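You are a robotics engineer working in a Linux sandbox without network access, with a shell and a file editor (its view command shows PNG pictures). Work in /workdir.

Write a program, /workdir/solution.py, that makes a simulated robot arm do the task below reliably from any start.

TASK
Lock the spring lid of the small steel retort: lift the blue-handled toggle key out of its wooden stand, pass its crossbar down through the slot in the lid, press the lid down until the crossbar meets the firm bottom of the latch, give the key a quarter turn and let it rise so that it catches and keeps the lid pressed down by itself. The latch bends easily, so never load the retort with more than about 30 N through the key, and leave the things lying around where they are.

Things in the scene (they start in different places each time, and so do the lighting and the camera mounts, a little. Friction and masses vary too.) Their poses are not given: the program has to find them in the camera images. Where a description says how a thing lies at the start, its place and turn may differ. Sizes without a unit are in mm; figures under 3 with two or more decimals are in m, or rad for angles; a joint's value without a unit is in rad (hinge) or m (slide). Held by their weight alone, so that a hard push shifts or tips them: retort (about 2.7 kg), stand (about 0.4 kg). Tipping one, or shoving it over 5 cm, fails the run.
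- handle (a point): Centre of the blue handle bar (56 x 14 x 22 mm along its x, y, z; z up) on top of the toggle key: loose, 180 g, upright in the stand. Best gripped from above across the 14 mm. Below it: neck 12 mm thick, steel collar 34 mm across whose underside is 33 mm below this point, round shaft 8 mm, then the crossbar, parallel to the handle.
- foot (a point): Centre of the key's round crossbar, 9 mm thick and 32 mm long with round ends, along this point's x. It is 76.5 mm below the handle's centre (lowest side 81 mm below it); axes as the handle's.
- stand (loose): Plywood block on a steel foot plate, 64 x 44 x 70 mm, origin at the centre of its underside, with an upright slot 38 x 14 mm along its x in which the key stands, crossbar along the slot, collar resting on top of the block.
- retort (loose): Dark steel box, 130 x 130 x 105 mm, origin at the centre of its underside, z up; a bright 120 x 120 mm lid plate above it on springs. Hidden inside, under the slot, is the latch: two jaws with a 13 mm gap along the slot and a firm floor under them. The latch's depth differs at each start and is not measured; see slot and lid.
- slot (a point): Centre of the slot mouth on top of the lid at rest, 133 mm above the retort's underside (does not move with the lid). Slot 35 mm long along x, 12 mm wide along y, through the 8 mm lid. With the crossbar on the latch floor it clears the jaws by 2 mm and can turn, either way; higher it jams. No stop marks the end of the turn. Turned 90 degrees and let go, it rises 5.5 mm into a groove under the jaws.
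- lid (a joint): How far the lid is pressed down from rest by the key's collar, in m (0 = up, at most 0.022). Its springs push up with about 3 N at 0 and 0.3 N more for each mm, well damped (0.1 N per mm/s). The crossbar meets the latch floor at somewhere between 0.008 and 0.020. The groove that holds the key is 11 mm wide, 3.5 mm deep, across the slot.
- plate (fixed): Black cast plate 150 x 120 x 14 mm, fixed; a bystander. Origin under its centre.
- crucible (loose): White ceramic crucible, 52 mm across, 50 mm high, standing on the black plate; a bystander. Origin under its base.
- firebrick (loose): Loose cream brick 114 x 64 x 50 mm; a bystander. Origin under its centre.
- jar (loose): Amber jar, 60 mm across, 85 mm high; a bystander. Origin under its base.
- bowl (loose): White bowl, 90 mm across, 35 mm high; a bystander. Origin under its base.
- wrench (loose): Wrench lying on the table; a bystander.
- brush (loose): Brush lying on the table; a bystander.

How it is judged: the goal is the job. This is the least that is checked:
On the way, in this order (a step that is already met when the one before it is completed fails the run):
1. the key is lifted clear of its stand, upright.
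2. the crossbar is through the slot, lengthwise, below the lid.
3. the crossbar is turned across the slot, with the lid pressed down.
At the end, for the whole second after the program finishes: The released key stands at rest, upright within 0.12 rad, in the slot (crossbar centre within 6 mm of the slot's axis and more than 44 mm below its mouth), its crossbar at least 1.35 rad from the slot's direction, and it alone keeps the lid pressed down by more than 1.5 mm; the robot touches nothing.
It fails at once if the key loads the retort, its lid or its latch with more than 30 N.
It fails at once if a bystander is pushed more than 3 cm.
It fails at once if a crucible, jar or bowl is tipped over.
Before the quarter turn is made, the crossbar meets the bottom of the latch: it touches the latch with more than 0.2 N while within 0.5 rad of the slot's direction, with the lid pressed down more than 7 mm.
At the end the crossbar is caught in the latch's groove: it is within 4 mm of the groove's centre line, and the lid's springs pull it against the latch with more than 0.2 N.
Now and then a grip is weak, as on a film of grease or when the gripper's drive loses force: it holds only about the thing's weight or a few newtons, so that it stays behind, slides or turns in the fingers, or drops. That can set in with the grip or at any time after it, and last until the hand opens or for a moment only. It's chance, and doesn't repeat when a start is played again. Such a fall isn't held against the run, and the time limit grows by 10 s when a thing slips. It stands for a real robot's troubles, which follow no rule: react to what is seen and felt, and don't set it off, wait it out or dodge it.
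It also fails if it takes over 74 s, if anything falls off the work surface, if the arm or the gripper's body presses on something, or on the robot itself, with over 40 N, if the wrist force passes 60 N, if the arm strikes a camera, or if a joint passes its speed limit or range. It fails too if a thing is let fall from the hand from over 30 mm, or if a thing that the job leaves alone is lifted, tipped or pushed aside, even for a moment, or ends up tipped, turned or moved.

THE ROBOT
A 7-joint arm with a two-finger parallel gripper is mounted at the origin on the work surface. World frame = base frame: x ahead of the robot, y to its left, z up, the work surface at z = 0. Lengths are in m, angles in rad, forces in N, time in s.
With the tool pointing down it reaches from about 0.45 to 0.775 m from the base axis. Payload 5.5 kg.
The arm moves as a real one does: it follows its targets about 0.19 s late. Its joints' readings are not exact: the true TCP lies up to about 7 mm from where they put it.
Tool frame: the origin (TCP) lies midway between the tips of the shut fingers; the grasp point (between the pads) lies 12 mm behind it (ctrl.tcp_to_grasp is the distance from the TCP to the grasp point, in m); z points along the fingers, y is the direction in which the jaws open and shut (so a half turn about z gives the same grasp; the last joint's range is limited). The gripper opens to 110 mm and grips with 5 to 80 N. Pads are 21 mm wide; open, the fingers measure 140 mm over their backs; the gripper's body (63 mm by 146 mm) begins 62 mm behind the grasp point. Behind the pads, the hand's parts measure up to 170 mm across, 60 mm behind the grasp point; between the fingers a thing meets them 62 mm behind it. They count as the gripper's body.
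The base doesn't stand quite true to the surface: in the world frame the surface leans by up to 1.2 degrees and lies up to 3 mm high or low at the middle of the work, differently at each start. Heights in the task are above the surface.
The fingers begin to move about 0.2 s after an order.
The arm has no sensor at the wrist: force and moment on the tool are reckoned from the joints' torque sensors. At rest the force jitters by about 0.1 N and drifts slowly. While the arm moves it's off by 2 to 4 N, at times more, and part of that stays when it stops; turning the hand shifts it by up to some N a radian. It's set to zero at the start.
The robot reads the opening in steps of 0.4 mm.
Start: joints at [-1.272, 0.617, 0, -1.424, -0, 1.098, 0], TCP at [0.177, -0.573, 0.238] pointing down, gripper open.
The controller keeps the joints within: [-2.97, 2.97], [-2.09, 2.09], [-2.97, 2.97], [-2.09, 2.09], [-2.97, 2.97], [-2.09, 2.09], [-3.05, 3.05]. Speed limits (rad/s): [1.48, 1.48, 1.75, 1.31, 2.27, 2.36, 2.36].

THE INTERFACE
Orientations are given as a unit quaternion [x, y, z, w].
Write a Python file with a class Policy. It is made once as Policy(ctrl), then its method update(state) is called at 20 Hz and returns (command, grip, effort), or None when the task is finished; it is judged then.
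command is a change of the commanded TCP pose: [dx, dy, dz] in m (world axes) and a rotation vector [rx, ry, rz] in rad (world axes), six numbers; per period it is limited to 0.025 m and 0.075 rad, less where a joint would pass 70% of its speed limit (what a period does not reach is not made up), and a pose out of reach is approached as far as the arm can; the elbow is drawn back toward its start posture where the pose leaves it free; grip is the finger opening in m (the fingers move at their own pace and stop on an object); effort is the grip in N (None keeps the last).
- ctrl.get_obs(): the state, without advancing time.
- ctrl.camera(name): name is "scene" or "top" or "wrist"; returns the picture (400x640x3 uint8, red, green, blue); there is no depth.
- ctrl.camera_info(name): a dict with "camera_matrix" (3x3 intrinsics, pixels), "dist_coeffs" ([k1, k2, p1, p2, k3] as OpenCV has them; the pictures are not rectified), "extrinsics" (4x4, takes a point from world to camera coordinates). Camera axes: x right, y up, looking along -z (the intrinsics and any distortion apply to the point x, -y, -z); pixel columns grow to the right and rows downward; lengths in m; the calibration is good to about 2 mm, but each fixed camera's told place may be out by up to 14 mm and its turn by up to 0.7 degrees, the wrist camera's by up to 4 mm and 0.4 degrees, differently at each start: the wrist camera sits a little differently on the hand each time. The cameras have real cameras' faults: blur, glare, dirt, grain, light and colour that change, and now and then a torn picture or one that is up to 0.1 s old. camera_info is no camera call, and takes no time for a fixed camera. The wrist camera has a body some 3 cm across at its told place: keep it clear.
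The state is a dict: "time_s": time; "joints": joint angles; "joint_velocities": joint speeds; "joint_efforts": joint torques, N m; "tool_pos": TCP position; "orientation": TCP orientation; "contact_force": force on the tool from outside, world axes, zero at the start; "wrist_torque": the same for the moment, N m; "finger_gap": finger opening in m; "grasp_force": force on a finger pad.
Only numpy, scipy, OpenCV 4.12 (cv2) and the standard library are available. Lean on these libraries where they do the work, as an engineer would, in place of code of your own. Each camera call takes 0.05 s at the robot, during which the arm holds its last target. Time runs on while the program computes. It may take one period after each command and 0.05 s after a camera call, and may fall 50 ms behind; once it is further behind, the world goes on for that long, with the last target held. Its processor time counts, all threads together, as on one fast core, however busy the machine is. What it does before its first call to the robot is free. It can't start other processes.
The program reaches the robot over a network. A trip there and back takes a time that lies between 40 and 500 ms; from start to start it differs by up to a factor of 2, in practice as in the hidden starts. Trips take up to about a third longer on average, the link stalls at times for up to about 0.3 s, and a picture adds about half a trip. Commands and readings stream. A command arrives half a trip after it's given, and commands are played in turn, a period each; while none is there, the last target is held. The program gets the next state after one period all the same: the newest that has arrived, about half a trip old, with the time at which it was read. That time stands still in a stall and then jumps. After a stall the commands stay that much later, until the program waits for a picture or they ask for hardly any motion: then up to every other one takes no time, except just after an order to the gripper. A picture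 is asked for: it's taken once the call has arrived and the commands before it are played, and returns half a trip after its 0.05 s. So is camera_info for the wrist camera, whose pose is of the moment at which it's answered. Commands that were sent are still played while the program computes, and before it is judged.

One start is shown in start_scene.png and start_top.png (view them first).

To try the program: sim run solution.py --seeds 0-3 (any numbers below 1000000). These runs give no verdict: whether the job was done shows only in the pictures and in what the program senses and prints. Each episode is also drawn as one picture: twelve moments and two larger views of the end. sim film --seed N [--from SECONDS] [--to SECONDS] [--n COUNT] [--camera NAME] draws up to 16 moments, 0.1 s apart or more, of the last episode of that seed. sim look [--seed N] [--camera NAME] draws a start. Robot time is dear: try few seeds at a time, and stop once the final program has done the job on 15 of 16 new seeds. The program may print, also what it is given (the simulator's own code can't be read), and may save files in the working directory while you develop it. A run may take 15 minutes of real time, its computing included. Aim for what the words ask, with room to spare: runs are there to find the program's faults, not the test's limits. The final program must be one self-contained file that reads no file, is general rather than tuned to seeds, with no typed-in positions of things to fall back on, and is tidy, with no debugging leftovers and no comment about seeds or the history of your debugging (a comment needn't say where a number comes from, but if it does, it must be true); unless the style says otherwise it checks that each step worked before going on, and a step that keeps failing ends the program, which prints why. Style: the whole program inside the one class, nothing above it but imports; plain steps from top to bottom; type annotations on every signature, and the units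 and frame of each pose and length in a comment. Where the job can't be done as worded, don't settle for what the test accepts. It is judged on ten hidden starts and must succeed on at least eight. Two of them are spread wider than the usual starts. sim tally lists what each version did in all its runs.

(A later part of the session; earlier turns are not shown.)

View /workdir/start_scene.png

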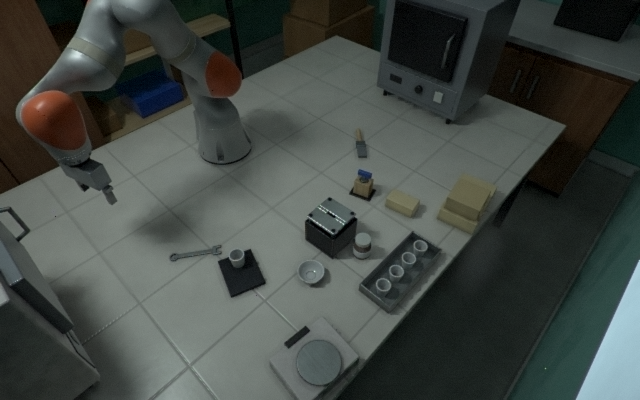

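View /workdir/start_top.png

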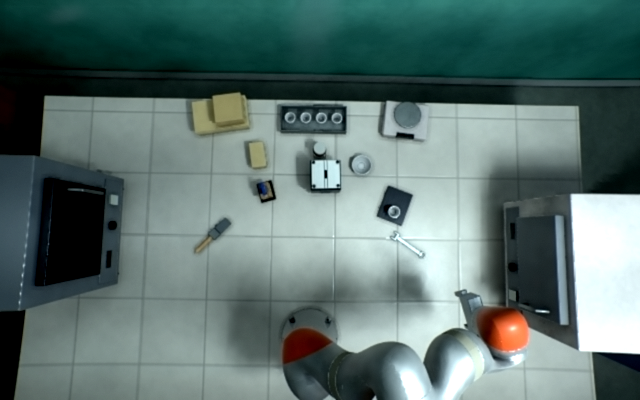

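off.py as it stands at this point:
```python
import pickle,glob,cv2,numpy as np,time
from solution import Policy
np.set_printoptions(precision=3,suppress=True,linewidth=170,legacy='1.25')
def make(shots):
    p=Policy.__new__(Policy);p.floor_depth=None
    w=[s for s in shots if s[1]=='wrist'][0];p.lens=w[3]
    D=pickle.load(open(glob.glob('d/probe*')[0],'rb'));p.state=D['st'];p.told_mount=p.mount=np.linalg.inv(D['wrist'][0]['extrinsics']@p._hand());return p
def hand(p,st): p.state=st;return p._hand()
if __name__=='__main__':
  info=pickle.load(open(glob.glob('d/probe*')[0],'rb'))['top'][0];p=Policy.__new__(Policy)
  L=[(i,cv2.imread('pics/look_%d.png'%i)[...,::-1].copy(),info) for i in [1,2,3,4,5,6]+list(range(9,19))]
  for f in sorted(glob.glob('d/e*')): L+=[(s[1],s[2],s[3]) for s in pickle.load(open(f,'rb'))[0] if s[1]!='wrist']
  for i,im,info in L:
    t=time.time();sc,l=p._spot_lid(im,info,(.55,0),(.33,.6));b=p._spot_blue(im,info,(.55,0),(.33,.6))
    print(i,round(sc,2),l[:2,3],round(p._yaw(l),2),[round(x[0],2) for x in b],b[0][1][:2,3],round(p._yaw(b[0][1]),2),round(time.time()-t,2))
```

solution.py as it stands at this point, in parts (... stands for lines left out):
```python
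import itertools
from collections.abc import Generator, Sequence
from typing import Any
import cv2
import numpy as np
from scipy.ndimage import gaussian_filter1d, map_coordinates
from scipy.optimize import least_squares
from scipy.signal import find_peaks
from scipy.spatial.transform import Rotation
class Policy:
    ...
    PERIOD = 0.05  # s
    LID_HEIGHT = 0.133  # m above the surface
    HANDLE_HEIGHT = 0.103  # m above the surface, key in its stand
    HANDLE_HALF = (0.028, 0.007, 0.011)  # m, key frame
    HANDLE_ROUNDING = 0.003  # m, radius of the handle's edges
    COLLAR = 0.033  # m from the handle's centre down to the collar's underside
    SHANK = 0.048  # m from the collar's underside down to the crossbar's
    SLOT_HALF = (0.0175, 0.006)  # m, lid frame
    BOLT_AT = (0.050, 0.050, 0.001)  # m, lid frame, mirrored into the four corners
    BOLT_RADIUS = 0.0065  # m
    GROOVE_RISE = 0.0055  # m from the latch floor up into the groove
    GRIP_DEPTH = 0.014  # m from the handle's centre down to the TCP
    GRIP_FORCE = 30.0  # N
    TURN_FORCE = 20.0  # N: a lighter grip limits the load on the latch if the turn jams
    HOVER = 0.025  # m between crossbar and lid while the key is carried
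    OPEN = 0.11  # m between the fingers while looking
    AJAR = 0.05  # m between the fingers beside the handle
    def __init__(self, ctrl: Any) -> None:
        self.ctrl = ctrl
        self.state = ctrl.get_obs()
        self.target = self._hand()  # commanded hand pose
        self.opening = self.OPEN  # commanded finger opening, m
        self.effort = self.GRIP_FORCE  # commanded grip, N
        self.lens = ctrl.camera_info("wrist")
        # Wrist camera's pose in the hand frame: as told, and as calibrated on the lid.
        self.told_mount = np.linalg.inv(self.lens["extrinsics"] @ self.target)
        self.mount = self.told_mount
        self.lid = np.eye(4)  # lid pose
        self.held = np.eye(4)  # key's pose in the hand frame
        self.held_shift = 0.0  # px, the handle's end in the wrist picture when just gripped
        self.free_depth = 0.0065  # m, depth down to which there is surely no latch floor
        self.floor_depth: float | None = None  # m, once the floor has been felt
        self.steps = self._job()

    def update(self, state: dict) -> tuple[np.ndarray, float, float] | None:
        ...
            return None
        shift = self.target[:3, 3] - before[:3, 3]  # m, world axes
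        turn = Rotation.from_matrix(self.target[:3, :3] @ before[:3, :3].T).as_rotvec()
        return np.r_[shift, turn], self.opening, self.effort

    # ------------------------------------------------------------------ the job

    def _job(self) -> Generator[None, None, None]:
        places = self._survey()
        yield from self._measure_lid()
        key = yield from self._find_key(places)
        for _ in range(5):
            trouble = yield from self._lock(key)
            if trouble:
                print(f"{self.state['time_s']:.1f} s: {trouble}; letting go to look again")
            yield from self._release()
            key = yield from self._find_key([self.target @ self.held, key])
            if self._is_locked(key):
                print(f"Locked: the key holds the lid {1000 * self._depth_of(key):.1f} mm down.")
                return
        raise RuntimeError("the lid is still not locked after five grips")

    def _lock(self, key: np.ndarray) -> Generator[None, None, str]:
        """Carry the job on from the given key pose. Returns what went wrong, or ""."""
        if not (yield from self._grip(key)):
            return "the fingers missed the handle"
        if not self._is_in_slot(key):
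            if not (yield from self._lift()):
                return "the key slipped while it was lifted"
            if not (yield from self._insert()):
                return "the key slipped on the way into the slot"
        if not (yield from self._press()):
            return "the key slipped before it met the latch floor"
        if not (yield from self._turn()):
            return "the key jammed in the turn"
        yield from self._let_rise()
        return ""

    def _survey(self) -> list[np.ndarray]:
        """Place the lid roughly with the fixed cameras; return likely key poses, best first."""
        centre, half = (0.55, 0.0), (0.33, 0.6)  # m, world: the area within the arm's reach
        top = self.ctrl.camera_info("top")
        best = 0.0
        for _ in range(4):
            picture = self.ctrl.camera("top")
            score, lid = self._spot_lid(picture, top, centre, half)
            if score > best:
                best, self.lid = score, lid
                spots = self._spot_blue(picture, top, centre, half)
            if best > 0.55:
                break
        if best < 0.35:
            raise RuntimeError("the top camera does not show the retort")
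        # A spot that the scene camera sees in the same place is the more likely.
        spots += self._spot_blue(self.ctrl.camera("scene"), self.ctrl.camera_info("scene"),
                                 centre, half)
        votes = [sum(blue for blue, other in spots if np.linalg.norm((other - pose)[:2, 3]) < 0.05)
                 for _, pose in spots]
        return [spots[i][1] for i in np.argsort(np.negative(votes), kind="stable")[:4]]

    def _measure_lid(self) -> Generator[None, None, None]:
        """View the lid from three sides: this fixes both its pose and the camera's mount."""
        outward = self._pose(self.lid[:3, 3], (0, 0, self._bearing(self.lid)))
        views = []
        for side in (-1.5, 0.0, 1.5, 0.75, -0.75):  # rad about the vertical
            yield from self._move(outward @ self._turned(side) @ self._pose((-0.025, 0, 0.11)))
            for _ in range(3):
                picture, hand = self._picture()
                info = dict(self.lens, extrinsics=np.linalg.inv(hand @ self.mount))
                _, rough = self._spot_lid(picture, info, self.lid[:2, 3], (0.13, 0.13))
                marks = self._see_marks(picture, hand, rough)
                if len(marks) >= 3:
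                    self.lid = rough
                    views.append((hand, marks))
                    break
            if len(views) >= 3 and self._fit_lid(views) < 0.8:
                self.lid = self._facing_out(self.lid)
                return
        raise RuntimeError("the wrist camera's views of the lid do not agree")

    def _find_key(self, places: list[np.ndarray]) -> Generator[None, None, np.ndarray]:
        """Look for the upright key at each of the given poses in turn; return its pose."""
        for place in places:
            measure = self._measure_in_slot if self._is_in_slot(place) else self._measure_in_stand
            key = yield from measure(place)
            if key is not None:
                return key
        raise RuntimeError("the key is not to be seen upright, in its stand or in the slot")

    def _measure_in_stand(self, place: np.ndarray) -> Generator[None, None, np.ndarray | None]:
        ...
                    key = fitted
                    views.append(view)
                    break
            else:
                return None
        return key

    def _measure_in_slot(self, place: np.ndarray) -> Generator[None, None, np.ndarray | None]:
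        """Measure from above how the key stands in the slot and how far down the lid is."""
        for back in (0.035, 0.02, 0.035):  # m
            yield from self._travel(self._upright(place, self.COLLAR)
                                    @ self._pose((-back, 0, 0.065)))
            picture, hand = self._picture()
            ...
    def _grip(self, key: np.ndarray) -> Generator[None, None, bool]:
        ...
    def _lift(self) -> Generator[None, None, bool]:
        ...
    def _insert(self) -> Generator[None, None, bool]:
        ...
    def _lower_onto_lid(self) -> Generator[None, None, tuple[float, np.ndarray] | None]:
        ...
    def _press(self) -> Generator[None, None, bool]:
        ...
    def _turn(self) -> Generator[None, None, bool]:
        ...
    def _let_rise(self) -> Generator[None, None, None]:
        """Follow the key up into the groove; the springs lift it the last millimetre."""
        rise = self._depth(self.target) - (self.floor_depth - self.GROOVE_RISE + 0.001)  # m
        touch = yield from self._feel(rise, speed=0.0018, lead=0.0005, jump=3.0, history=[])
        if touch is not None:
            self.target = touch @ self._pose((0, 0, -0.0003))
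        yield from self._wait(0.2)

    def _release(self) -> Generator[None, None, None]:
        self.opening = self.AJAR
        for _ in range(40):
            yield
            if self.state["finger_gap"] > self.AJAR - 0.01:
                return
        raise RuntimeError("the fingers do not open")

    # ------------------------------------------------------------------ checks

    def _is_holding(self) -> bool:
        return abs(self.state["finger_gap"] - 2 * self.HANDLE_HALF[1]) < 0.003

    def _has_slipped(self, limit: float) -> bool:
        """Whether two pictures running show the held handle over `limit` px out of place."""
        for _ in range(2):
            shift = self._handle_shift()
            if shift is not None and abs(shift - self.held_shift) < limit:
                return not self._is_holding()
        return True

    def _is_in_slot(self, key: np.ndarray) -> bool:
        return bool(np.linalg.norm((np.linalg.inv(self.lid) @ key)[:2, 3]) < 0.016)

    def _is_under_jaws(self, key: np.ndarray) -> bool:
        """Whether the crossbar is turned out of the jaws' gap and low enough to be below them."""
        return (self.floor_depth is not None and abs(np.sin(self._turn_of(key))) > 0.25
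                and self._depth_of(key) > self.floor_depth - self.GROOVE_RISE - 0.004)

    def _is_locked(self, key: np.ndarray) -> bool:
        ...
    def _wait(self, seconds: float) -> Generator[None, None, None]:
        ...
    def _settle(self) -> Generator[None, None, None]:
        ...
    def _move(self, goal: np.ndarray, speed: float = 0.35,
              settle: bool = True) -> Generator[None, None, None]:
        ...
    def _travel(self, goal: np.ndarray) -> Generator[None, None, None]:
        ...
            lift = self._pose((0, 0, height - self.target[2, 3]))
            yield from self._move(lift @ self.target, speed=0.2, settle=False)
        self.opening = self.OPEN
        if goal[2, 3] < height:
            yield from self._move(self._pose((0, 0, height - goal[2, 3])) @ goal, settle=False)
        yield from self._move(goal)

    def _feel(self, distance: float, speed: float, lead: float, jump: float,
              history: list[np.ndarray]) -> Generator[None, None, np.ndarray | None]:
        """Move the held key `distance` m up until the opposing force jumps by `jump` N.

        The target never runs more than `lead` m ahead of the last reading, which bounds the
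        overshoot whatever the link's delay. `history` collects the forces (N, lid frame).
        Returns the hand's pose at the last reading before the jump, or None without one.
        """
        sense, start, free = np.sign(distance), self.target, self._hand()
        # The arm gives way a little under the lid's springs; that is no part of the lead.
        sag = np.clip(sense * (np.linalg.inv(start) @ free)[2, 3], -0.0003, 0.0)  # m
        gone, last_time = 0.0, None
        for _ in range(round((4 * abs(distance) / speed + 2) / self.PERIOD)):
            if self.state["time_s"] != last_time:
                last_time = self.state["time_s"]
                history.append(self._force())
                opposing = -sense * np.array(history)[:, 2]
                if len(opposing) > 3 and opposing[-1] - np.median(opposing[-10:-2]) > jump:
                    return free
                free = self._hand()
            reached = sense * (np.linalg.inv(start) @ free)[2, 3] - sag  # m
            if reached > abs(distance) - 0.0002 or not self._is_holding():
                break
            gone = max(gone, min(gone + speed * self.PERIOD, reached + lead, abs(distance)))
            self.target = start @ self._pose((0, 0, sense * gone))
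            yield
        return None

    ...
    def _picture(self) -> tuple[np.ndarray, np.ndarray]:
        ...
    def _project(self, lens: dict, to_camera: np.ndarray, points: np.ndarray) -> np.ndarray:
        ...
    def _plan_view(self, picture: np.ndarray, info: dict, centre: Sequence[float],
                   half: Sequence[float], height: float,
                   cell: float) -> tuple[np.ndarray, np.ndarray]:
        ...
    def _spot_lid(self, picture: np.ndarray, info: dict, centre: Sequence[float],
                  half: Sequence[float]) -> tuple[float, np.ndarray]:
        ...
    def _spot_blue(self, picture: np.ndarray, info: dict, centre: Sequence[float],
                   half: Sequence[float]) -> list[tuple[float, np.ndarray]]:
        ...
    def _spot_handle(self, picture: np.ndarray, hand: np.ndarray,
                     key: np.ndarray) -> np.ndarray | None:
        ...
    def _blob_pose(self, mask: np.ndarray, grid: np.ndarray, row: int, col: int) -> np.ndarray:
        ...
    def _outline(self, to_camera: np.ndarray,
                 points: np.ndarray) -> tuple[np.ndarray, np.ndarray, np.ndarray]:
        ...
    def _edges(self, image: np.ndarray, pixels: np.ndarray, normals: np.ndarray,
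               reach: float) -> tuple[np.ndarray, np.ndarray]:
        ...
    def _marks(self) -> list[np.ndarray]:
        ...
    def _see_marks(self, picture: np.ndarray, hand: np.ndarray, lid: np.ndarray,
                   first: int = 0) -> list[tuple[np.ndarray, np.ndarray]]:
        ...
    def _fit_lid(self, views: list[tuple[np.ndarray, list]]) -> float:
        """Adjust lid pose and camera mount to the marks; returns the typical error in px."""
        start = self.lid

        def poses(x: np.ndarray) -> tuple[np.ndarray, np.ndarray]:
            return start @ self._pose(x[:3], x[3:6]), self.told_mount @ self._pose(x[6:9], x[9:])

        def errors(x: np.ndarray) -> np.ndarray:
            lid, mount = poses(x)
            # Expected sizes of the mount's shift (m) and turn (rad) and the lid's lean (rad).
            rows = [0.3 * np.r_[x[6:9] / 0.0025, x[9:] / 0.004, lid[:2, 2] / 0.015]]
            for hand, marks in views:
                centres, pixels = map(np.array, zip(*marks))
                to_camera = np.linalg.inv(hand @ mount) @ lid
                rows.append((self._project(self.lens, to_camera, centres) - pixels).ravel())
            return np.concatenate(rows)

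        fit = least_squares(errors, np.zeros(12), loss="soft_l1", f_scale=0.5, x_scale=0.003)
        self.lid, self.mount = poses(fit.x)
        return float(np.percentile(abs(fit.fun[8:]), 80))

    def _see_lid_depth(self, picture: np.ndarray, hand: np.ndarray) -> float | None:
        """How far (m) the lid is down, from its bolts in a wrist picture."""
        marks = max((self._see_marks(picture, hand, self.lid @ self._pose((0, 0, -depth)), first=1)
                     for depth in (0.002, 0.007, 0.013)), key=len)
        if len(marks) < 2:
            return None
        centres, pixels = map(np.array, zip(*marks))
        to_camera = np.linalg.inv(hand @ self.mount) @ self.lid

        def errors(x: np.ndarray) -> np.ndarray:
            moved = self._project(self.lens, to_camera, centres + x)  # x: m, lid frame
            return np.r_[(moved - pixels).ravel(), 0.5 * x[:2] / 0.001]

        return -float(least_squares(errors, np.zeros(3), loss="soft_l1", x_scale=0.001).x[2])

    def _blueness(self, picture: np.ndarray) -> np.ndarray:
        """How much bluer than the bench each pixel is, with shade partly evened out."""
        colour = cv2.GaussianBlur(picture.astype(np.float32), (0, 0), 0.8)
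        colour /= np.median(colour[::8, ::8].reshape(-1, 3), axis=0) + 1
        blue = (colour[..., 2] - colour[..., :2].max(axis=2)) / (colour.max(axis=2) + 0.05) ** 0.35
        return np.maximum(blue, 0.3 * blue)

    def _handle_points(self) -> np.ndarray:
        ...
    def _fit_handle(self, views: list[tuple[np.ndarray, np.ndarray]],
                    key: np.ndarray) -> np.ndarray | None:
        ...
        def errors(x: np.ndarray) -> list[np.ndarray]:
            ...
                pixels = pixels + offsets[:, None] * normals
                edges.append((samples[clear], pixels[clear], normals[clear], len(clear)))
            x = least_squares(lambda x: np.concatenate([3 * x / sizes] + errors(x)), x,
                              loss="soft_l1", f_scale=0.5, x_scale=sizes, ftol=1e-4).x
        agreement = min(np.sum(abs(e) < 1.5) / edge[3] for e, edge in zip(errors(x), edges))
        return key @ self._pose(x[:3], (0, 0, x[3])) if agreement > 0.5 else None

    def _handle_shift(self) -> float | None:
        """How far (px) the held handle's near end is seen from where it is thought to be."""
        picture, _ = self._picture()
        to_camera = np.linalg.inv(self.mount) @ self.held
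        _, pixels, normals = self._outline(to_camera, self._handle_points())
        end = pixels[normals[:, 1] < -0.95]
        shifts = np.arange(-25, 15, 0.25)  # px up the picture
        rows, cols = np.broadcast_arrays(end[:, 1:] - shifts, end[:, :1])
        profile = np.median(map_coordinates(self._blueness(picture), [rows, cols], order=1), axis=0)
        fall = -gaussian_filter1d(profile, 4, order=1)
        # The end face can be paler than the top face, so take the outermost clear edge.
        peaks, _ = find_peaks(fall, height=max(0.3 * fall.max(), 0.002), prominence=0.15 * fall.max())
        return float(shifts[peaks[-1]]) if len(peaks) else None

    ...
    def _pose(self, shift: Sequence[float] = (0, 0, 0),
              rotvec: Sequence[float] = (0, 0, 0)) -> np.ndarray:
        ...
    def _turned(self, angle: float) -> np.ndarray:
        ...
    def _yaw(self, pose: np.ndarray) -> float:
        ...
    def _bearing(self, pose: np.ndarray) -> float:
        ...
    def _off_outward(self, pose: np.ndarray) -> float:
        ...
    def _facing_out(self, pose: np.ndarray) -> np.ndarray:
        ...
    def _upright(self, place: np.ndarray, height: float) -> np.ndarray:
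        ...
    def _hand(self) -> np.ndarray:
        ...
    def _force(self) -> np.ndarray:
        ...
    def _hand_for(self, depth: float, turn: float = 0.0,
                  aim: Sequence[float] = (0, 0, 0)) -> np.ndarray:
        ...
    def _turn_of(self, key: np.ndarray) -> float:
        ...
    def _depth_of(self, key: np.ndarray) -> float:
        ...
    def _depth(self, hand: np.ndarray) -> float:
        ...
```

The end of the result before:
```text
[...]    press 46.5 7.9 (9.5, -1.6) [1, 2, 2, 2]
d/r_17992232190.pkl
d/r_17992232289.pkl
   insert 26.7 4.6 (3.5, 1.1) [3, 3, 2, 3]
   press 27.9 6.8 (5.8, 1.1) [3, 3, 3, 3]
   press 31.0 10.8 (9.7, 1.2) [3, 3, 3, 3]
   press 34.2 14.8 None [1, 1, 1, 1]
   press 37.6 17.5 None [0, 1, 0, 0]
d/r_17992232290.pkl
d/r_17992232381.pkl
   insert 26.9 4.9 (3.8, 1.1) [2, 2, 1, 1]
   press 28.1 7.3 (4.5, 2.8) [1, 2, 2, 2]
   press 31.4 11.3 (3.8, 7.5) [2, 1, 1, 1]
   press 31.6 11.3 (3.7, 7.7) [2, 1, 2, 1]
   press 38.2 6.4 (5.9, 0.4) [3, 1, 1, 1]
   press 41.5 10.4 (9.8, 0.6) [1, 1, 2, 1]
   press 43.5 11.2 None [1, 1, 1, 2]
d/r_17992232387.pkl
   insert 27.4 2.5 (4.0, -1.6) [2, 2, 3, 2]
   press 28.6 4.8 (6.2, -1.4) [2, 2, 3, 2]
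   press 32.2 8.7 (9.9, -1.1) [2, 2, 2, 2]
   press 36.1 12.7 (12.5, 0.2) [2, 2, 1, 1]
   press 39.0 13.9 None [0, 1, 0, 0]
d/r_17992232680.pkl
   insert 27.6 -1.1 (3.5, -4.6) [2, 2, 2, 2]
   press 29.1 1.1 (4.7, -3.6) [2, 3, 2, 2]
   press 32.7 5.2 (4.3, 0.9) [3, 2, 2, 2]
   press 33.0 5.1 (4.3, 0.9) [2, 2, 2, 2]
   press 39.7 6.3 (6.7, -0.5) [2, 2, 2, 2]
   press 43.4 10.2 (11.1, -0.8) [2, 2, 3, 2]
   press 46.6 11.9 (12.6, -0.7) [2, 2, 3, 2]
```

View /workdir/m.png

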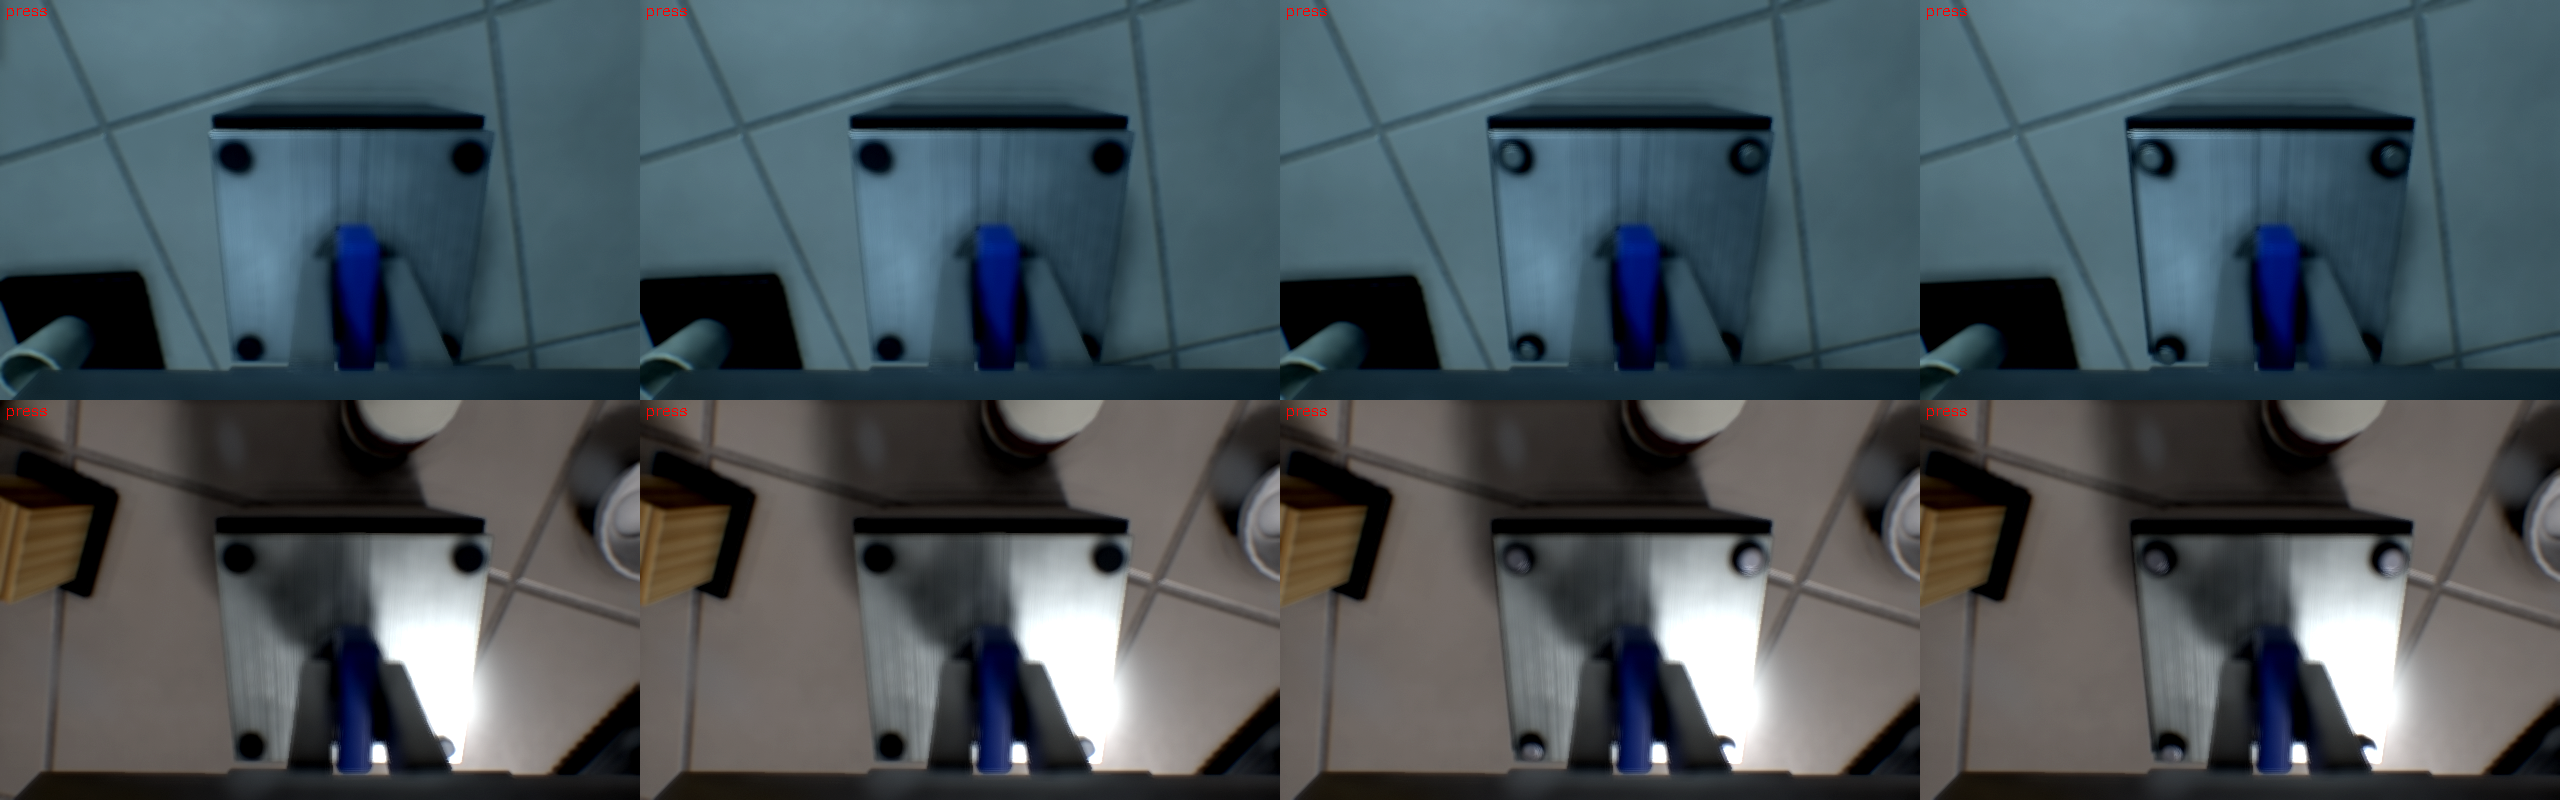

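```bash
cd /workdir; python3 - <<'E'
s=open('solution.py').read()
def rep(a,b):
    global s
    assert s.count(a)==1,a
    s=s.replace(a,b)
def between(a,b,new):
    global s
    i=s.index(a);j=s.index(b,i);s=s[:i]+new+s[j:]
between("    def _job(","    def _survey(",'''    def _job(self) -> Generator[None, None, None]:
        places = self._survey()
        yield from self._measure_lid()
        key = yield from self._find_key(places)
        for _ in range(5):
            if key is None:
                raise RuntimeError("the key is not to be seen upright in its stand or the slot")
            trouble = yield from self._lock(key)
            if trouble:
                print(f"{self.state['time_s']:.1f} s: {trouble}; letting go to look again")
            left = self._left_at() if self._is_holding() else None
            yield from self._release()
            key = yield from self._find_key([self.target @ self.held, key] if left is None
                                            else [left])
            if key is not None and self._is_locked(key):
                print(f"Locked: the key holds the lid {1000 * self._depth_of(key):.1f} mm down.")
                return
            if key is None and not trouble:
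                raise RuntimeError("the key was turned and let go, but the camera cannot check it")
            if key is None:
                key = left  # too dark to see: go on from where the hand left it
        raise RuntimeError("the lid is still not locked after five grips")

    def _lock(self, key: np.ndarray) -> Generator[None, None, str]:
        """Carry the job on from the given key pose. Returns what went wrong, or ""."""
        if not (yield from self._grip(key)):
            return "the fingers missed the handle"
        if not self._is_in_slot(key):
            if not (yield from self._lift()):
                return "the grip was weak in the lift"
            if not (yield from self._insert()):
                return "the key did not land in the slot as it was gripped"
        if not (yield from self._press()):
            return "the grip was weak in the press"
        if not (yield from self._turn()):
            return "the key slipped or jammed in the turn"
        yield from self._let_rise()
        return ""

''')
between("    def _find_key(","    def _release(",'''    def _find_key(self, places: list[np.ndarray]) -> Generator[None, None, np.ndarray | None]:
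        """Look for the upright key at each of the given poses in turn; return its pose."""
        for place in places:
            measure = self._measure_in_slot if self._is_in_slot(place) else self._measure_in_stand
            key = yield from measure(place)
            if key is not None:
                return key
        return None

    def _measure_in_stand(self, place: np.ndarray) -> Generator[None, None, np.ndarray | None]:
        """Fit the handle in two views; the hand's shadow can spoil one, so there are spares."""
        key = self._upright(place, self.HANDLE_HEIGHT - self.LID_HEIGHT)
        side = 1.4 if self._yaw(np.linalg.inv(key) @ self.target) > 0 else -1.4  # rad
        views = []
        for turn, back in ((side, 0.05), (0.0, 0.0), (-side / 2, 0.0), (-side, 0.05)):  # rad, m
            yield from self._travel(key @ self._turned(turn) @ self._pose((-back, 0, 0.065)))
            for _ in range(2):
                picture, hand = self._picture()
                view = (self._blueness(picture), hand)
                rough = key if views else self._spot_handle(picture, hand, key)
                fitted = None if rough is None else self._fit_handle(views + [view], rough)
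                if fitted is not None:
                    key = fitted
                    views.append(view)
                    break
            if len(views) == 2:
                break
        return key if views else None

    def _measure_in_slot(self, place: np.ndarray) -> Generator[None, None, np.ndarray | None]:
        """Measure from above how the key stands in the slot and how far down the lid is."""
        above = self._upright(place, self.COLLAR + 0.065)
        inward = -np.copysign(1.0, self._off_outward(above))
        for turn, back in ((0.0, 0.035), (0.0, 0.02), (0.8 * inward, 0.03)):  # rad, m
            yield from self._travel(above @ self._turned(turn) @ self._pose((-back, 0, 0)))
            picture, hand = self._picture()
            depth = self._track_lid(picture, hand)
            if depth is None:
                continue
            key = self._spot_handle(picture, hand, self._upright(place, self.COLLAR - depth))
            if key is not None:
                key = self._fit_handle([(self._blueness(picture), hand)], key)
            if key is not None and self._is_in_slot(key):
                key = self._upright(key, self.COLLAR - depth)
                return key if self._is_under_jaws(key) else self._upright(key, self.COLLAR)
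        return None

    def _grip(self, key: np.ndarray) -> Generator[None, None, bool]:
        """Lower the fingers beside the handle and shut them on it."""
        self.opening = self.AJAR
        yield from self._move(key @ self._pose((0, 0, 0.05)), speed=0.15, settle=False)
        yield from self._move(key @ self._pose((0, 0, -self.GRIP_DEPTH)), speed=0.15)
        self.held = np.linalg.inv(self.target) @ key
        self.opening, self.effort = 0.0, self.GRIP_FORCE
        for _ in range(30):
            yield
            if self._is_firm():
                break
        yield from self._wait(0.15)
        return self._is_holding()

    def _lift(self) -> Generator[None, None, bool]:
        """Raise the key, check the grip while the stand still guides it, then lift it clear."""
        start, before = self.target, self._see_handle_end()
        yield from self._move(start @ self._pose((0, 0, 0.03)), speed=0.08)
        slid = False
        for _ in range(2):  # a second picture, in case the first is torn
            after = self._see_handle_end()
            slid = None not in (before, after) and abs(after - before) > 4.0  # px
            if not slid:
                break
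        if slid or not self._is_firm():
            # Put it back with a light grip, through which the stand can push it up.
            self.effort = 8.0
            yield from self._move(start if self._is_holding() else self.target, speed=0.04)
            return False
        rise = self._hand_for(-self.SHANK - self.HOVER)[2, 3] - start[2, 3]  # m
        yield from self._move(start @ self._pose((0, 0, rise)), speed=0.2, settle=False)
        return True

    def _insert(self) -> Generator[None, None, bool]:
        """Carry the key over the slot and lower it until its collar lands on the lid."""
        aim = np.zeros(3)  # m, lid frame: how far the key is held aside from the slot's axis
        for along in (0.0025, -0.0025, 0.005, -0.005, 0.0):  # m: next tries along the slot
            yield from self._move(self._hand_for(-self.SHANK - self.HOVER, aim=aim))
            landing = yield from self._lower_onto_lid()
            if landing is None:
                return False
            depth, push = landing
            if depth > -0.025:
                # The collar has landed, which fixes the key's height in the hand.
                self.held = self._pose((0, 0, depth)) @ self.held
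                return abs(depth) < 0.0045 and not aim.any()
            # The crossbar is on the slot's rim, which may push it toward the opening.
            yield from self._move(self._hand_for(depth - 0.008, aim=aim), 0.05, settle=False)
            sideways = np.linalg.norm(push[:2])  # N
            if sideways > 2.0:
                aim = aim + 0.0015 * push * [1, 1, 0] / sideways
            else:
                aim = np.array([along, 0.0, 0.0])
        raise RuntimeError("the crossbar does not pass through the slot")

    def _lower_onto_lid(self) -> Generator[None, None, tuple[float, np.ndarray] | None]:
        """Lower the key until the lid pushes back: returns that depth and push (N, lid frame)."""
        # Only the sprung lid can be met on the first stretch, so it is taken faster.
        forces = []
        for goal, lead in [(-0.035, 0.009)] + 4 * [(0.005, 0.004)]:  # m
            distance = self._depth(self.target) - goal
            if distance > -0.001:
                continue
            touch = yield from self._feel(distance, 3.5 * lead, lead, jump=2.2, history=forces)
            if touch is not None:
                yield from self._wait(0.4)
                push = self._force() - np.median(forces[-10:-2], axis=0)
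                if push[2] > 1.8:
                    return self._depth(touch), push
                forces = []
        return None

    def _press(self) -> Generator[None, None, bool]:
        """Press the lid down until the crossbar meets the latch floor, then ease off it."""
        turn, depth = self._turn_of(self.target @ self.held), self._depth(self.target)
        under_jaws = self._is_under_jaws(self.target @ self.held)
        if not under_jaws:
            turn = np.pi * round(turn / np.pi)
        yield from self._move(self._hand_for(depth, turn), speed=0.02)
        view = self._picture()
        if not under_jaws:
            yield from self._move(self._hand_for(self.free_depth, turn), speed=0.012)
        forces, touch, slide = [], None, 0.0
        while self._depth(self.target) - slide < 0.025:
            step, view = self._see_slide(view)
            slide += step
            if step > 0.0018 or not self._is_firm():
                break
            self.free_depth = max(self.free_depth, self._depth(self.target) - slide - 0.005)
            if touch is not None:
                self.floor_depth = self._depth(touch) - slide
                return True
            # The floor is stiff (about 30 N/mm), so the lead sets the peak load.
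            touch = yield from self._feel(-0.004, speed=0.0016, lead=0.00048, jump=2.2,
                                          history=forces)
            if touch is not None:
                self.target = touch @ self._pose((0, 0, 0.0007))
                yield from self._wait(0.35)
        return False

    def _turn(self) -> Generator[None, None, bool]:
        """Turn the crossbar across the slot, slowly until it is well under the jaws.

        A key that has slipped upward wedges on the jaws' edges and pulls the hand down.
        """
        start, push = self.target, self._force()[2]
        turn, depth = self._turn_of(start @ self.held), self._depth(start)
        outward = self._bearing(self.lid) - self._yaw(self.lid)
        goal = np.copysign(np.pi / 2, turn if abs(np.sin(turn)) > 0.25 else np.sin(outward))
        self.effort = self.TURN_FORCE
        while turn != goal:
            at_edges = abs(np.sin(turn)) < 0.6
            step = self.PERIOD * (0.35 if at_edges else 0.9)  # rad
            turn = goal if abs(goal - turn) < step else turn + np.copysign(step, goal - turn)
            self.target = self._hand_for(depth, turn)
            yield
            felt = self._turn_of(self._hand() @ self.held)
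            if abs(np.sin(felt)) < 0.6 and (self._force()[2] < push - 3.0 or not self._is_firm()):
                yield from self._move(start, settle=False)
                yield from self._wait(0.3)
                return False
        yield from self._settle()
        return True

    def _let_rise(self) -> Generator[None, None, None]:
        """Follow the key up into the groove; the springs lift it the last millimetre."""
        touch = yield from self._feel(self.GROOVE_RISE - 0.0018, speed=0.0018, lead=0.0005,
                                      jump=3.0, history=[])
        if touch is not None:
            self.target = touch @ self._pose((0, 0, -0.0003))
        yield from self._wait(0.2)

''')
between("    def _has_slipped(","    def _is_in_slot(",'''    def _is_firm(self) -> bool:
        """Whether the fingers lie flat on the handle with the force asked of them."""
        return (abs(self.state["finger_gap"] - 2 * self.HANDLE_HALF[1]) < 0.0012
                and self.state["grasp_force"] > 0.85 * self.effort)

    def _left_at(self) -> np.ndarray:
        """The pose in which the held key will come to rest when let go."""
        key = self.target @ self.held
        if not self._is_in_slot(key) or self._is_under_jaws(key):
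            return key
        return self._upright(key, self.COLLAR)

''')
rep("and self._depth_of(key) > self.floor_depth - self.GROOVE_RISE - 0.004)","and (self._depth_of(key) > 0.003 or self.floor_depth < 0.014))")
rep('''        """Whether the crossbar is turned out of the jaws' gap and low enough to be below them."""''','''        """Whether the crossbar is turned out of the jaws' gap and is below them.

        Only a deep latch leaves room to turn above the jaws, and then the lid is up.
        """''')
between("    def _see_lid_depth(","    def _blueness(",'''    def _track_lid(self, picture: np.ndarray, hand: np.ndarray) -> float | None:
        """How far (m) the lid is down, from its bolts; follows the retort if it has moved."""
        marks = []
        for turn, depth in itertools.product((0, 0.08, -0.08, 0.16, -0.16, 0.24, -0.24),
                                             (0.002, 0.007, 0.013)):  # rad, m
            guess = self.lid @ self._pose((0, 0, -depth), (0, 0, turn))
            marks = max(marks, self._see_marks(picture, hand, guess, first=1), key=len)
            if len(marks) == 4 or (len(marks) == 3 and depth > 0.01):
                break
        if len(marks) < 3:
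            return None
        centres, pixels = map(np.array, zip(*marks))
        to_camera = np.linalg.inv(hand @ self.mount) @ self.lid

        def errors(x: np.ndarray) -> np.ndarray:
            change = self._pose(x[:3], (0, 0, x[3]))  # m and rad, lid frame
            return (self._project(self.lens, to_camera @ change, centres) - pixels).ravel()

        x = least_squares(errors, np.zeros(4), loss="soft_l1", x_scale=0.001).x
        if np.linalg.norm(x[:2]) > 0.0015 or abs(x[3]) > 0.02:
            self.lid = self.lid @ self._pose((*x[:2], 0), (0, 0, x[3]))
        return -float(x[2])

    def _lid_pattern(self, view: tuple[np.ndarray, np.ndarray], slides: np.ndarray) -> np.ndarray:
        """The lid's look in a (picture, hand pose) view, had the key slid up by `slides` m."""
        picture, hand = view
        grey = np.sqrt(picture.mean(axis=2))
        detail = cv2.GaussianBlur(grey, (0, 0), 1) - cv2.GaussianBlur(grey, (0, 0), 3)
        x, y = np.mgrid[-0.06:0.0601:0.0015, -0.06:0.0601:0.001]
        points = np.c_[x.ravel(), y.ravel(), np.full(x.size, -self._depth(hand))]  # m, lid frame
        in_hand = (points - (np.linalg.inv(self.lid) @ hand)[:3, 3]) @ (
            np.linalg.inv(self.lid) @ hand)[:3, :3]
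        # Leave out what the fingers and key hide, and the posts that rise through the bolts.
        off_post = np.linalg.norm(abs(points[:, :2]) - self.BOLT_AT[:2], axis=1) > 0.0055
        points = points[(in_hand[:, 0] > 0.03) & off_post] + np.outer(slides, (0, 0, 1))[:, None]
        pixels = self._project(self.lens, np.linalg.inv(hand @ self.mount) @ self.lid, points)
        return map_coordinates(detail, [pixels[..., 1], pixels[..., 0]], order=1)

    def _see_slide(self, before: tuple[np.ndarray, np.ndarray]) -> tuple[float, tuple]:
        """How far (m) the pressed key has slid up in the hand since a view, and a new view.

        While the key stays put, the lid under its collar stands still in the wrist picture.
        """
        slides = np.arange(-0.003, 0.0151, 0.0005)
        for _ in range(2):
            view = self._picture()
            old = self._lid_pattern((before[0], view[1]), np.zeros(1))[0]
            match = np.corrcoef(old, self._lid_pattern(view, slides))[0, 1:]
            if match.max() > 0.6 and slides[match.argmax()] < 0.0018:
                break
        self.match = match.max()
        return float(slides[match.argmax()]), view

''')
rep('''    def _handle_shift(self) -> float | None:
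        """How far (px) the held handle's near end is seen from where it is thought to be."""''','''    def _see_handle_end(self) -> float | None:
        """How far (px) the held handle's near end is from its due place; None if too dark."""''')
rep("max(0.3 * fall.max(), 0.002)","max(0.3 * fall.max(), 0.004)")
rep("        self.held_shift = 0.0  # px, the handle's end in the wrist picture when just gripped\n","")
rep('''        fit = least_squares(errors, np.zeros(12), loss="soft_l1", f_scale=0.5, x_scale=0.003)
''','''        fit = least_squares(errors, np.zeros(12), loss="soft_l1", f_scale=0.5, x_scale=0.003)
        fit = least_squares(errors, fit.x, loss="cauchy", f_scale=0.8, x_scale=0.003)
''')
rep("np.percentile(abs(fit.fun[8:]), 80)","np.percentile(abs(fit.fun[8:]), 75)")
rep("self._fit_lid(views) < 0.8","self._fit_lid(views) < 1.2")
open('solution.py','w').write(s)
E
cat > a.py <<'E'
from off import *
for f in sorted(glob.glob('d/r_*')):
    sh=pickle.load(open(f,'rb'))[0];p=make(sh);t=sh[0]
    _,p.lid=p._spot_lid(t[2],t[3],(.55,0),(.33,.6));views=[];row=[]
    for tag,n,im,i,st in sh:
        if tag in('measure_lid','lid'):
            h=hand(p,st);sc,rough=p._spot_lid(im,dict(p.lens,extrinsics=np.linalg.inv(h@p.mount)),p.lid[:2,3],(.13,.13));m=p._see_marks(im,h,rough);p.lid=rough;views.append((h,m))
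    print(f,p._fit_lid(views),p.lid[:2,2]);p.held=p._pose((0,0,.014));prev=None
    for tag,n,im,i,st in sh:
        h=hand(p,st);d=p._depth(h)
        if tag in('press','insert') and d>-.005:
            p._picture=lambda:(im,h);t0=time.time()
            if prev is not None: print('  ',tag,round(st['time_s'],1),round(d*1e3,1),round(p._see_slide(prev)[0]*1e3,1),round(p.match,2),round(time.time()-t0,2))
            prev=(im,h)
        else: prev=None
        if tag=='measure_in_slot': t0=time.time();y=p._yaw(p.lid);print('  track',p._track_lid(im,h),p._yaw(p.lid)-y,time.time()-t0)
E
python3 a.py
```

```text
d/r_17992230187.pkl 0.3613800252337924 [ 0.006 -0.012]
d/r_17992230354.pkl 0.2989690999721546 [ 0.016 -0.005]
   press 25.9 6.3 0.0 0.99 0.04
   press 29.2 10.3 0.0 0.99 0.03
   press 32.4 12.1 0.5 0.93 0.03
d/r_17992230462.pkl 0.5235957461578664 [ 0.011 -0.003]
   press 26.9 8.1 0.0 0.96 0.03
   press 30.5 10.3 0.0 0.96 0.03
   press 46.5 7.7 0.0 0.96 0.03
d/r_17992232190.pkl 0.3488107725645335 [ 0.006 -0.011]
d/r_17992232289.pkl 0.5477148622123593 [ 0.003 -0.018]
   press 27.9 6.9 0.0 1.0 0.03
   press 31.0 10.9 0.0 0.99 0.03
   press 34.2 14.9 -1.5 0.68 0.03
   press 37.6 17.6 2.0 0.9 0.06
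  track 0.012461451951014798 0.0 0.020146846771240234
d/r_17992232290.pkl 0.8298766955841899 [0.031 0.023]
d/r_17992232381.pkl 0.47734563937024177 [ 0.008 -0.007]
   press 28.1 7.2 1.5 0.96 0.03
   press 31.4 11.1 4.0 0.96 0.07
   press 31.6 11.2 0.0 0.96 0.03
  track 0.0009594386570554957 0.0 0.015581846237182617
   press 41.5 10.3 0.5 0.96 0.04
   press 43.5 11.0 0.5 0.96 0.04
  track 0.002421156531818202 0.0 0.03167843818664551
d/r_17992232387.pkl 0.4331563246479391 [ 0.016 -0.006]
   press 28.6 4.8 0.0 1.0 0.03
   press 32.2 8.8 0.0 0.99 0.03
   press 36.1 12.7 -1.0 0.75 0.03
   press 39.0 13.9 0.0 0.93 0.03
  track -0.001004460321916507 0.24187388310870672 0.1902315616607666
  track -0.00044535371454084175 0.0 0.015943527221679688
  track -0.00041396416896533853 0.0 0.015727996826171875
d/r_17992232680.pkl 0.5561392915703038 [0.012 0.007]
   press 29.1 1.1 1.0 0.95 0.04
   press 32.7 5.1 3.5 0.93 0.07
   press 33.0 5.1 0.0 1.0 0.04
  track -0.0002119595710304875 0.0 0.016282320022583008
   press 43.4 10.2 0.5 0.97 0.04
   press 46.6 11.9 1.0 0.81 0.04
  track 0.006763778372628452 0.0 0.01852726936340332
```

```bash
cd /workdir; cp solution.py s0.py; for v in "0.009 0.0601" "0.012 0.0601" "0.012 0.0631"; do set -- $v; sed -e "s/axis=1) > 0.0055/axis=1) > $1/" -e "s/-0.06:0.0601:0.0015, -0.06:0.0601:0.001/-$2:$2:0.0015, -$2:$2:0.001/" s0.py > solution.py; echo $v; python3 a.py | grep press | awk '{printf "%s(%s) ",$4,$5}'; echo; done
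```

```text
0.009 0.0601
0.0(0.99) 0.0(0.99) 0.5(0.98) 0.0(0.95) 0.5(0.96) 0.0(0.96) 0.0(1.0) 0.0(0.99) 0.0(0.96) 0.5(0.93) 2.0(0.96) 4.0(0.96) 0.0(0.97) 1.0(0.96) 0.5(0.96) 0.0(1.0) 0.0(1.0) 0.0(0.96) 0.0(0.99) 1.0(0.97) 3.0(0.94) 0.0(1.0) 0.5(0.96) 1.5(0.87) 
0.012 0.0601
0.0(1.0) 0.0(0.99) 0.5(0.98) 0.0(0.95) 0.5(0.96) 0.0(0.95) 0.0(1.0) 0.0(0.99) 0.0(0.98) 0.0(0.97) 2.0(0.96) 3.5(0.96) 0.0(0.97) 1.0(0.96) 0.5(0.96) 0.0(1.0) 0.0(1.0) 0.0(0.98) 0.0(0.99) 1.0(0.96) 3.0(0.95) 0.0(1.0) 1.0(0.97) 1.5(0.9) 
0.012 0.0631
1.0(0.95) -0.5(0.92) 0.5(0.96) 2.0(0.94) 2.0(0.96) 1.0(0.97) 1.0(0.99) 0.5(0.97) 1.0(0.96) 1.5(0.97) 2.5(0.95) 3.0(0.96) 0.0(0.99) 2.5(0.94) 0.5(0.95) 0.5(0.98) 0.0(0.96) -0.5(0.9) 2.0(0.95) 1.5(0.98) 3.5(0.98) 0.0(1.0) 1.5(0.91) 1.5(0.93)
```

```bash
cd /workdir; sed -e "s/axis=1) > 0.0055/axis=1) > 0.011/" -e '/self.match = /d' -e 's/step > 0.0018/step > self.SLIDE/' -e 's/argmax()\] < 0.0018/argmax()] < self.SLIDE/' -e 's/^    HOVER = .*/&\n    SLIDE = 0.0022  # m that the pressed key may slide in the fingers between two pictures/' s0.py > solution.py
python3 - <<'E'
w=open('wrap.py').read()
w=w.replace('_handle_shift','_see_handle_end').replace('_see_lid_depth','_track_lid').replace("    def _feel(","    def _see_slide(s,v):\n        r=super()._see_slide(v);s.out.append('slide=%.1f'%(r[0]*1e3));return r\n    def _feel(")
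open('wrap.py','w').write(w)
E
cat solution.py wrap.py > dev.py; sim run dev.py --seeds 5,8,9,11,12,13
```

```text
seed 5: ran (46.89 s, 0.6 s of it while the program computed)
  peaks (forces smoothed over 0.04 s; joint_speed as a share of its limit): {'wrist_N': 15.0, 'joint_speed': 0.52}
  printed:
    Locked: the key holds the lid 9.8 mm down.
    d/r_17992235410.pkl 
     measure_lid@0.1 [5, 5, 5] e=0.34 lid=[506.85  79.8  130.02] n=[  6.92 -10.56] m=[-2.64  0.38  0.09] 
     measure_in_stand@8.6 key=[-167.43  211.56  -29.81]/-0.331 key=[-167.39  211.58  -29.89]/-0.330 
     grip@14.2 
     lift@16.6 sh=-2.5 sh=None 
     insert@18.9 feel=None feel=0.3 
     press@26.4 slide=0.5 feel=None slide=0.5 feel=None slide=0.5 feel=15.3 slide=0.0 
     turn@35.9 
     let_rise@39.5 feel=None 
     release@42.7 
     measure_in_slot@43.3 liddepth=9.8 key=[-0.43  0.18 23.11]/1.571
seed 8: ran (48.57 s, 0.82 s of it while the program computed)
  peaks (forces smoothed over 0.04 s; joint_speed as a share of its limit): {'wrist_N': 12.17, 'joint_speed': 0.52}
  printed:
    Locked: the key holds the lid 11.0 mm down.
    d/r_17992235439.pkl 
     measure_lid@0.1 [5, 5, 5] e=0.48 lid=[672.23 -36.2  130.8 ] n=[15.43 -5.73] m=[ 0.65 -1.35  0.  ] 
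     measure_in_stand@9.5 key=[ 48.88 218.47 -29.07]/-0.444 key=[ 48.71 218.36 -30.14]/-0.442 
     grip@14.9 
     lift@17.1 sh=2.0 sh=3.0 
     insert@19.6 feel=None feel=-1.8 
     press@27.7 slide=0.0 feel=None slide=0.0 feel=None slide=0.0 feel=16.3 slide=0.5 
     turn@38.3 
     let_rise@41.9 feel=None 
     release@44.6 
     measure_in_slot@45.1 liddepth=11.0 key=[-0.66  0.34 19.34]/-1.572
seed 9: ran (55.27 s, 0.58 s of it while the program computed)
  peaks (forces smoothed over 0.04 s; joint_speed as a share of its limit): {'wrist_N': 11.87, 'joint_speed': 0.52}
  printed:
    34.1 s: the key slipped or jammed in the turn; letting go to look again
    Locked: the key holds the lid 6.0 mm down.
    d/r_17992235504.pkl 
     measure_lid@0.1 [5, 5, 5] e=0.71 lid=[569.2   13.67 131.95] n=[16.35 20.72] m=[-0.52  1.27  0.  ] 
     measure_in_stand@8.1 key=[ 23.43 331.83 -29.84]/0.224 key=[ 23.49 332.55 -26.26]/0.226 
     grip@13.8 
     lift@16.0 sh=-0.8 sh=-1.0 
     insert@18.3 feel=None feel=-0.1 
     press@26.7 slide=0.0 feel=None slide=0.0 feel=11.1 slide=0.0 
     turn@33.1 
     release@34.1 
     measure_in_slot@34.5 liddepth=-1.0 key=[-2.05 -0.45 28.07]/0.010 
     grip@36.3 
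     press@38.8 slide=0.0 feel=None slide=0.0 feel=10.6 slide=0.0 
     turn@45.3 
     let_rise@48.8 feel=None 
     release@51.6 
     measure_in_slot@52.0 liddepth=6.0 key=[-0.17 -1.29 26.77]/-1.567
seed 11: ran (16.99 s, 0.3 s of it while the program computed)
  peaks (forces smoothed over 0.04 s; joint_speed as a share of its limit): {'wrist_N': 3.07, 'joint_speed': 0.54}
  printed:
    Giving up: the arm does not reach its target
    d/r_17992235203.pkl 
     measure_lid@0.1 [5, 5, 5] e=0.60 lid=[425.25 -66.39 126.15] n=[-3.8  -4.84] m=[ 1.79  1.4  -0.03] 
     measure_in_stand@8.1
seed 12: ran (48.4 s, 0.38 s of it while the program computed)
  peaks (forces smoothed over 0.04 s; joint_speed as a share of its limit): {'wrist_N': 13.19, 'joint_speed': 0.52}
  printed:
    Locked: the key holds the lid 12.8 mm down.
    d/r_17992235519.pkl 
     measure_lid@0.0 [5, 5, 5] e=0.32 lid=[569.28  31.92 133.83] n=[3.35 3.1 ] m=[-1.31 -0.67  0.01] 
     measure_in_stand@8.2 key=None key=None key=[  85.74 -290.56  -30.04]/-0.155 key=[  87.2  -290.39  -26.15]/-0.148 
     grip@15.3 
     lift@17.8 sh=2.2 sh=3.5 
     insert@20.0 feel=None feel=-2.1 
     press@26.8 slide=0.0 feel=None slide=0.0 feel=None slide=0.5 feel=17.8 slide=0.0 
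     turn@38.7 
     let_rise@42.1 feel=None 
     release@44.6 
     measure_in_slot@45.0 liddepth=12.8 key=[-0.53  0.59 20.34]/1.554
seed 13: ran (45.26 s, 0.43 s of it while the program computed)
  peaks (forces smoothed over 0.04 s; joint_speed as a share of its limit): {'wrist_N': 11.6, 'joint_speed': 0.51}
  printed:
    Locked: the key holds the lid 8.6 mm down.
    d/r_17992235700.pkl 
     measure_lid@0.0 [5, 5, 5] e=0.40 lid=[636.18  29.23 132.42] n=[22.96 -3.79] m=[-1.08  2.    0.01] 
     measure_in_stand@8.2 key=[  10.89 -290.09  -30.02]/-0.368 key=[  11.01 -289.85  -29.31]/-0.372 
     grip@13.5 
     lift@15.9 sh=2.2 sh=2.2 
     insert@18.2 feel=None feel=-1.9 
     press@26.8 slide=0.0 feel=None slide=0.5 feel=13.6 slide=1.0 
     turn@34.6 
     let_rise@38.1 feel=None 
     release@41.2 
     measure_in_slot@41.8 liddepth=8.6 key=[-0.64  0.23 24.35]/1.575
seed 5 drawn, picture: /workdir/pics/film_21_5.png
seed 8 drawn, picture: /workdir/pics/film_21_8.png
seed 9 drawn, picture: /workdir/pics/film_21_9.png
seed 11 drawn, picture: /workdir/pics/film_21_11.png
seed 12 drawn, picture: /workdir/pics/film_21_12.png
seed 13 drawn, picture: /workdir/pics/film_21_13.png
6 run
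```

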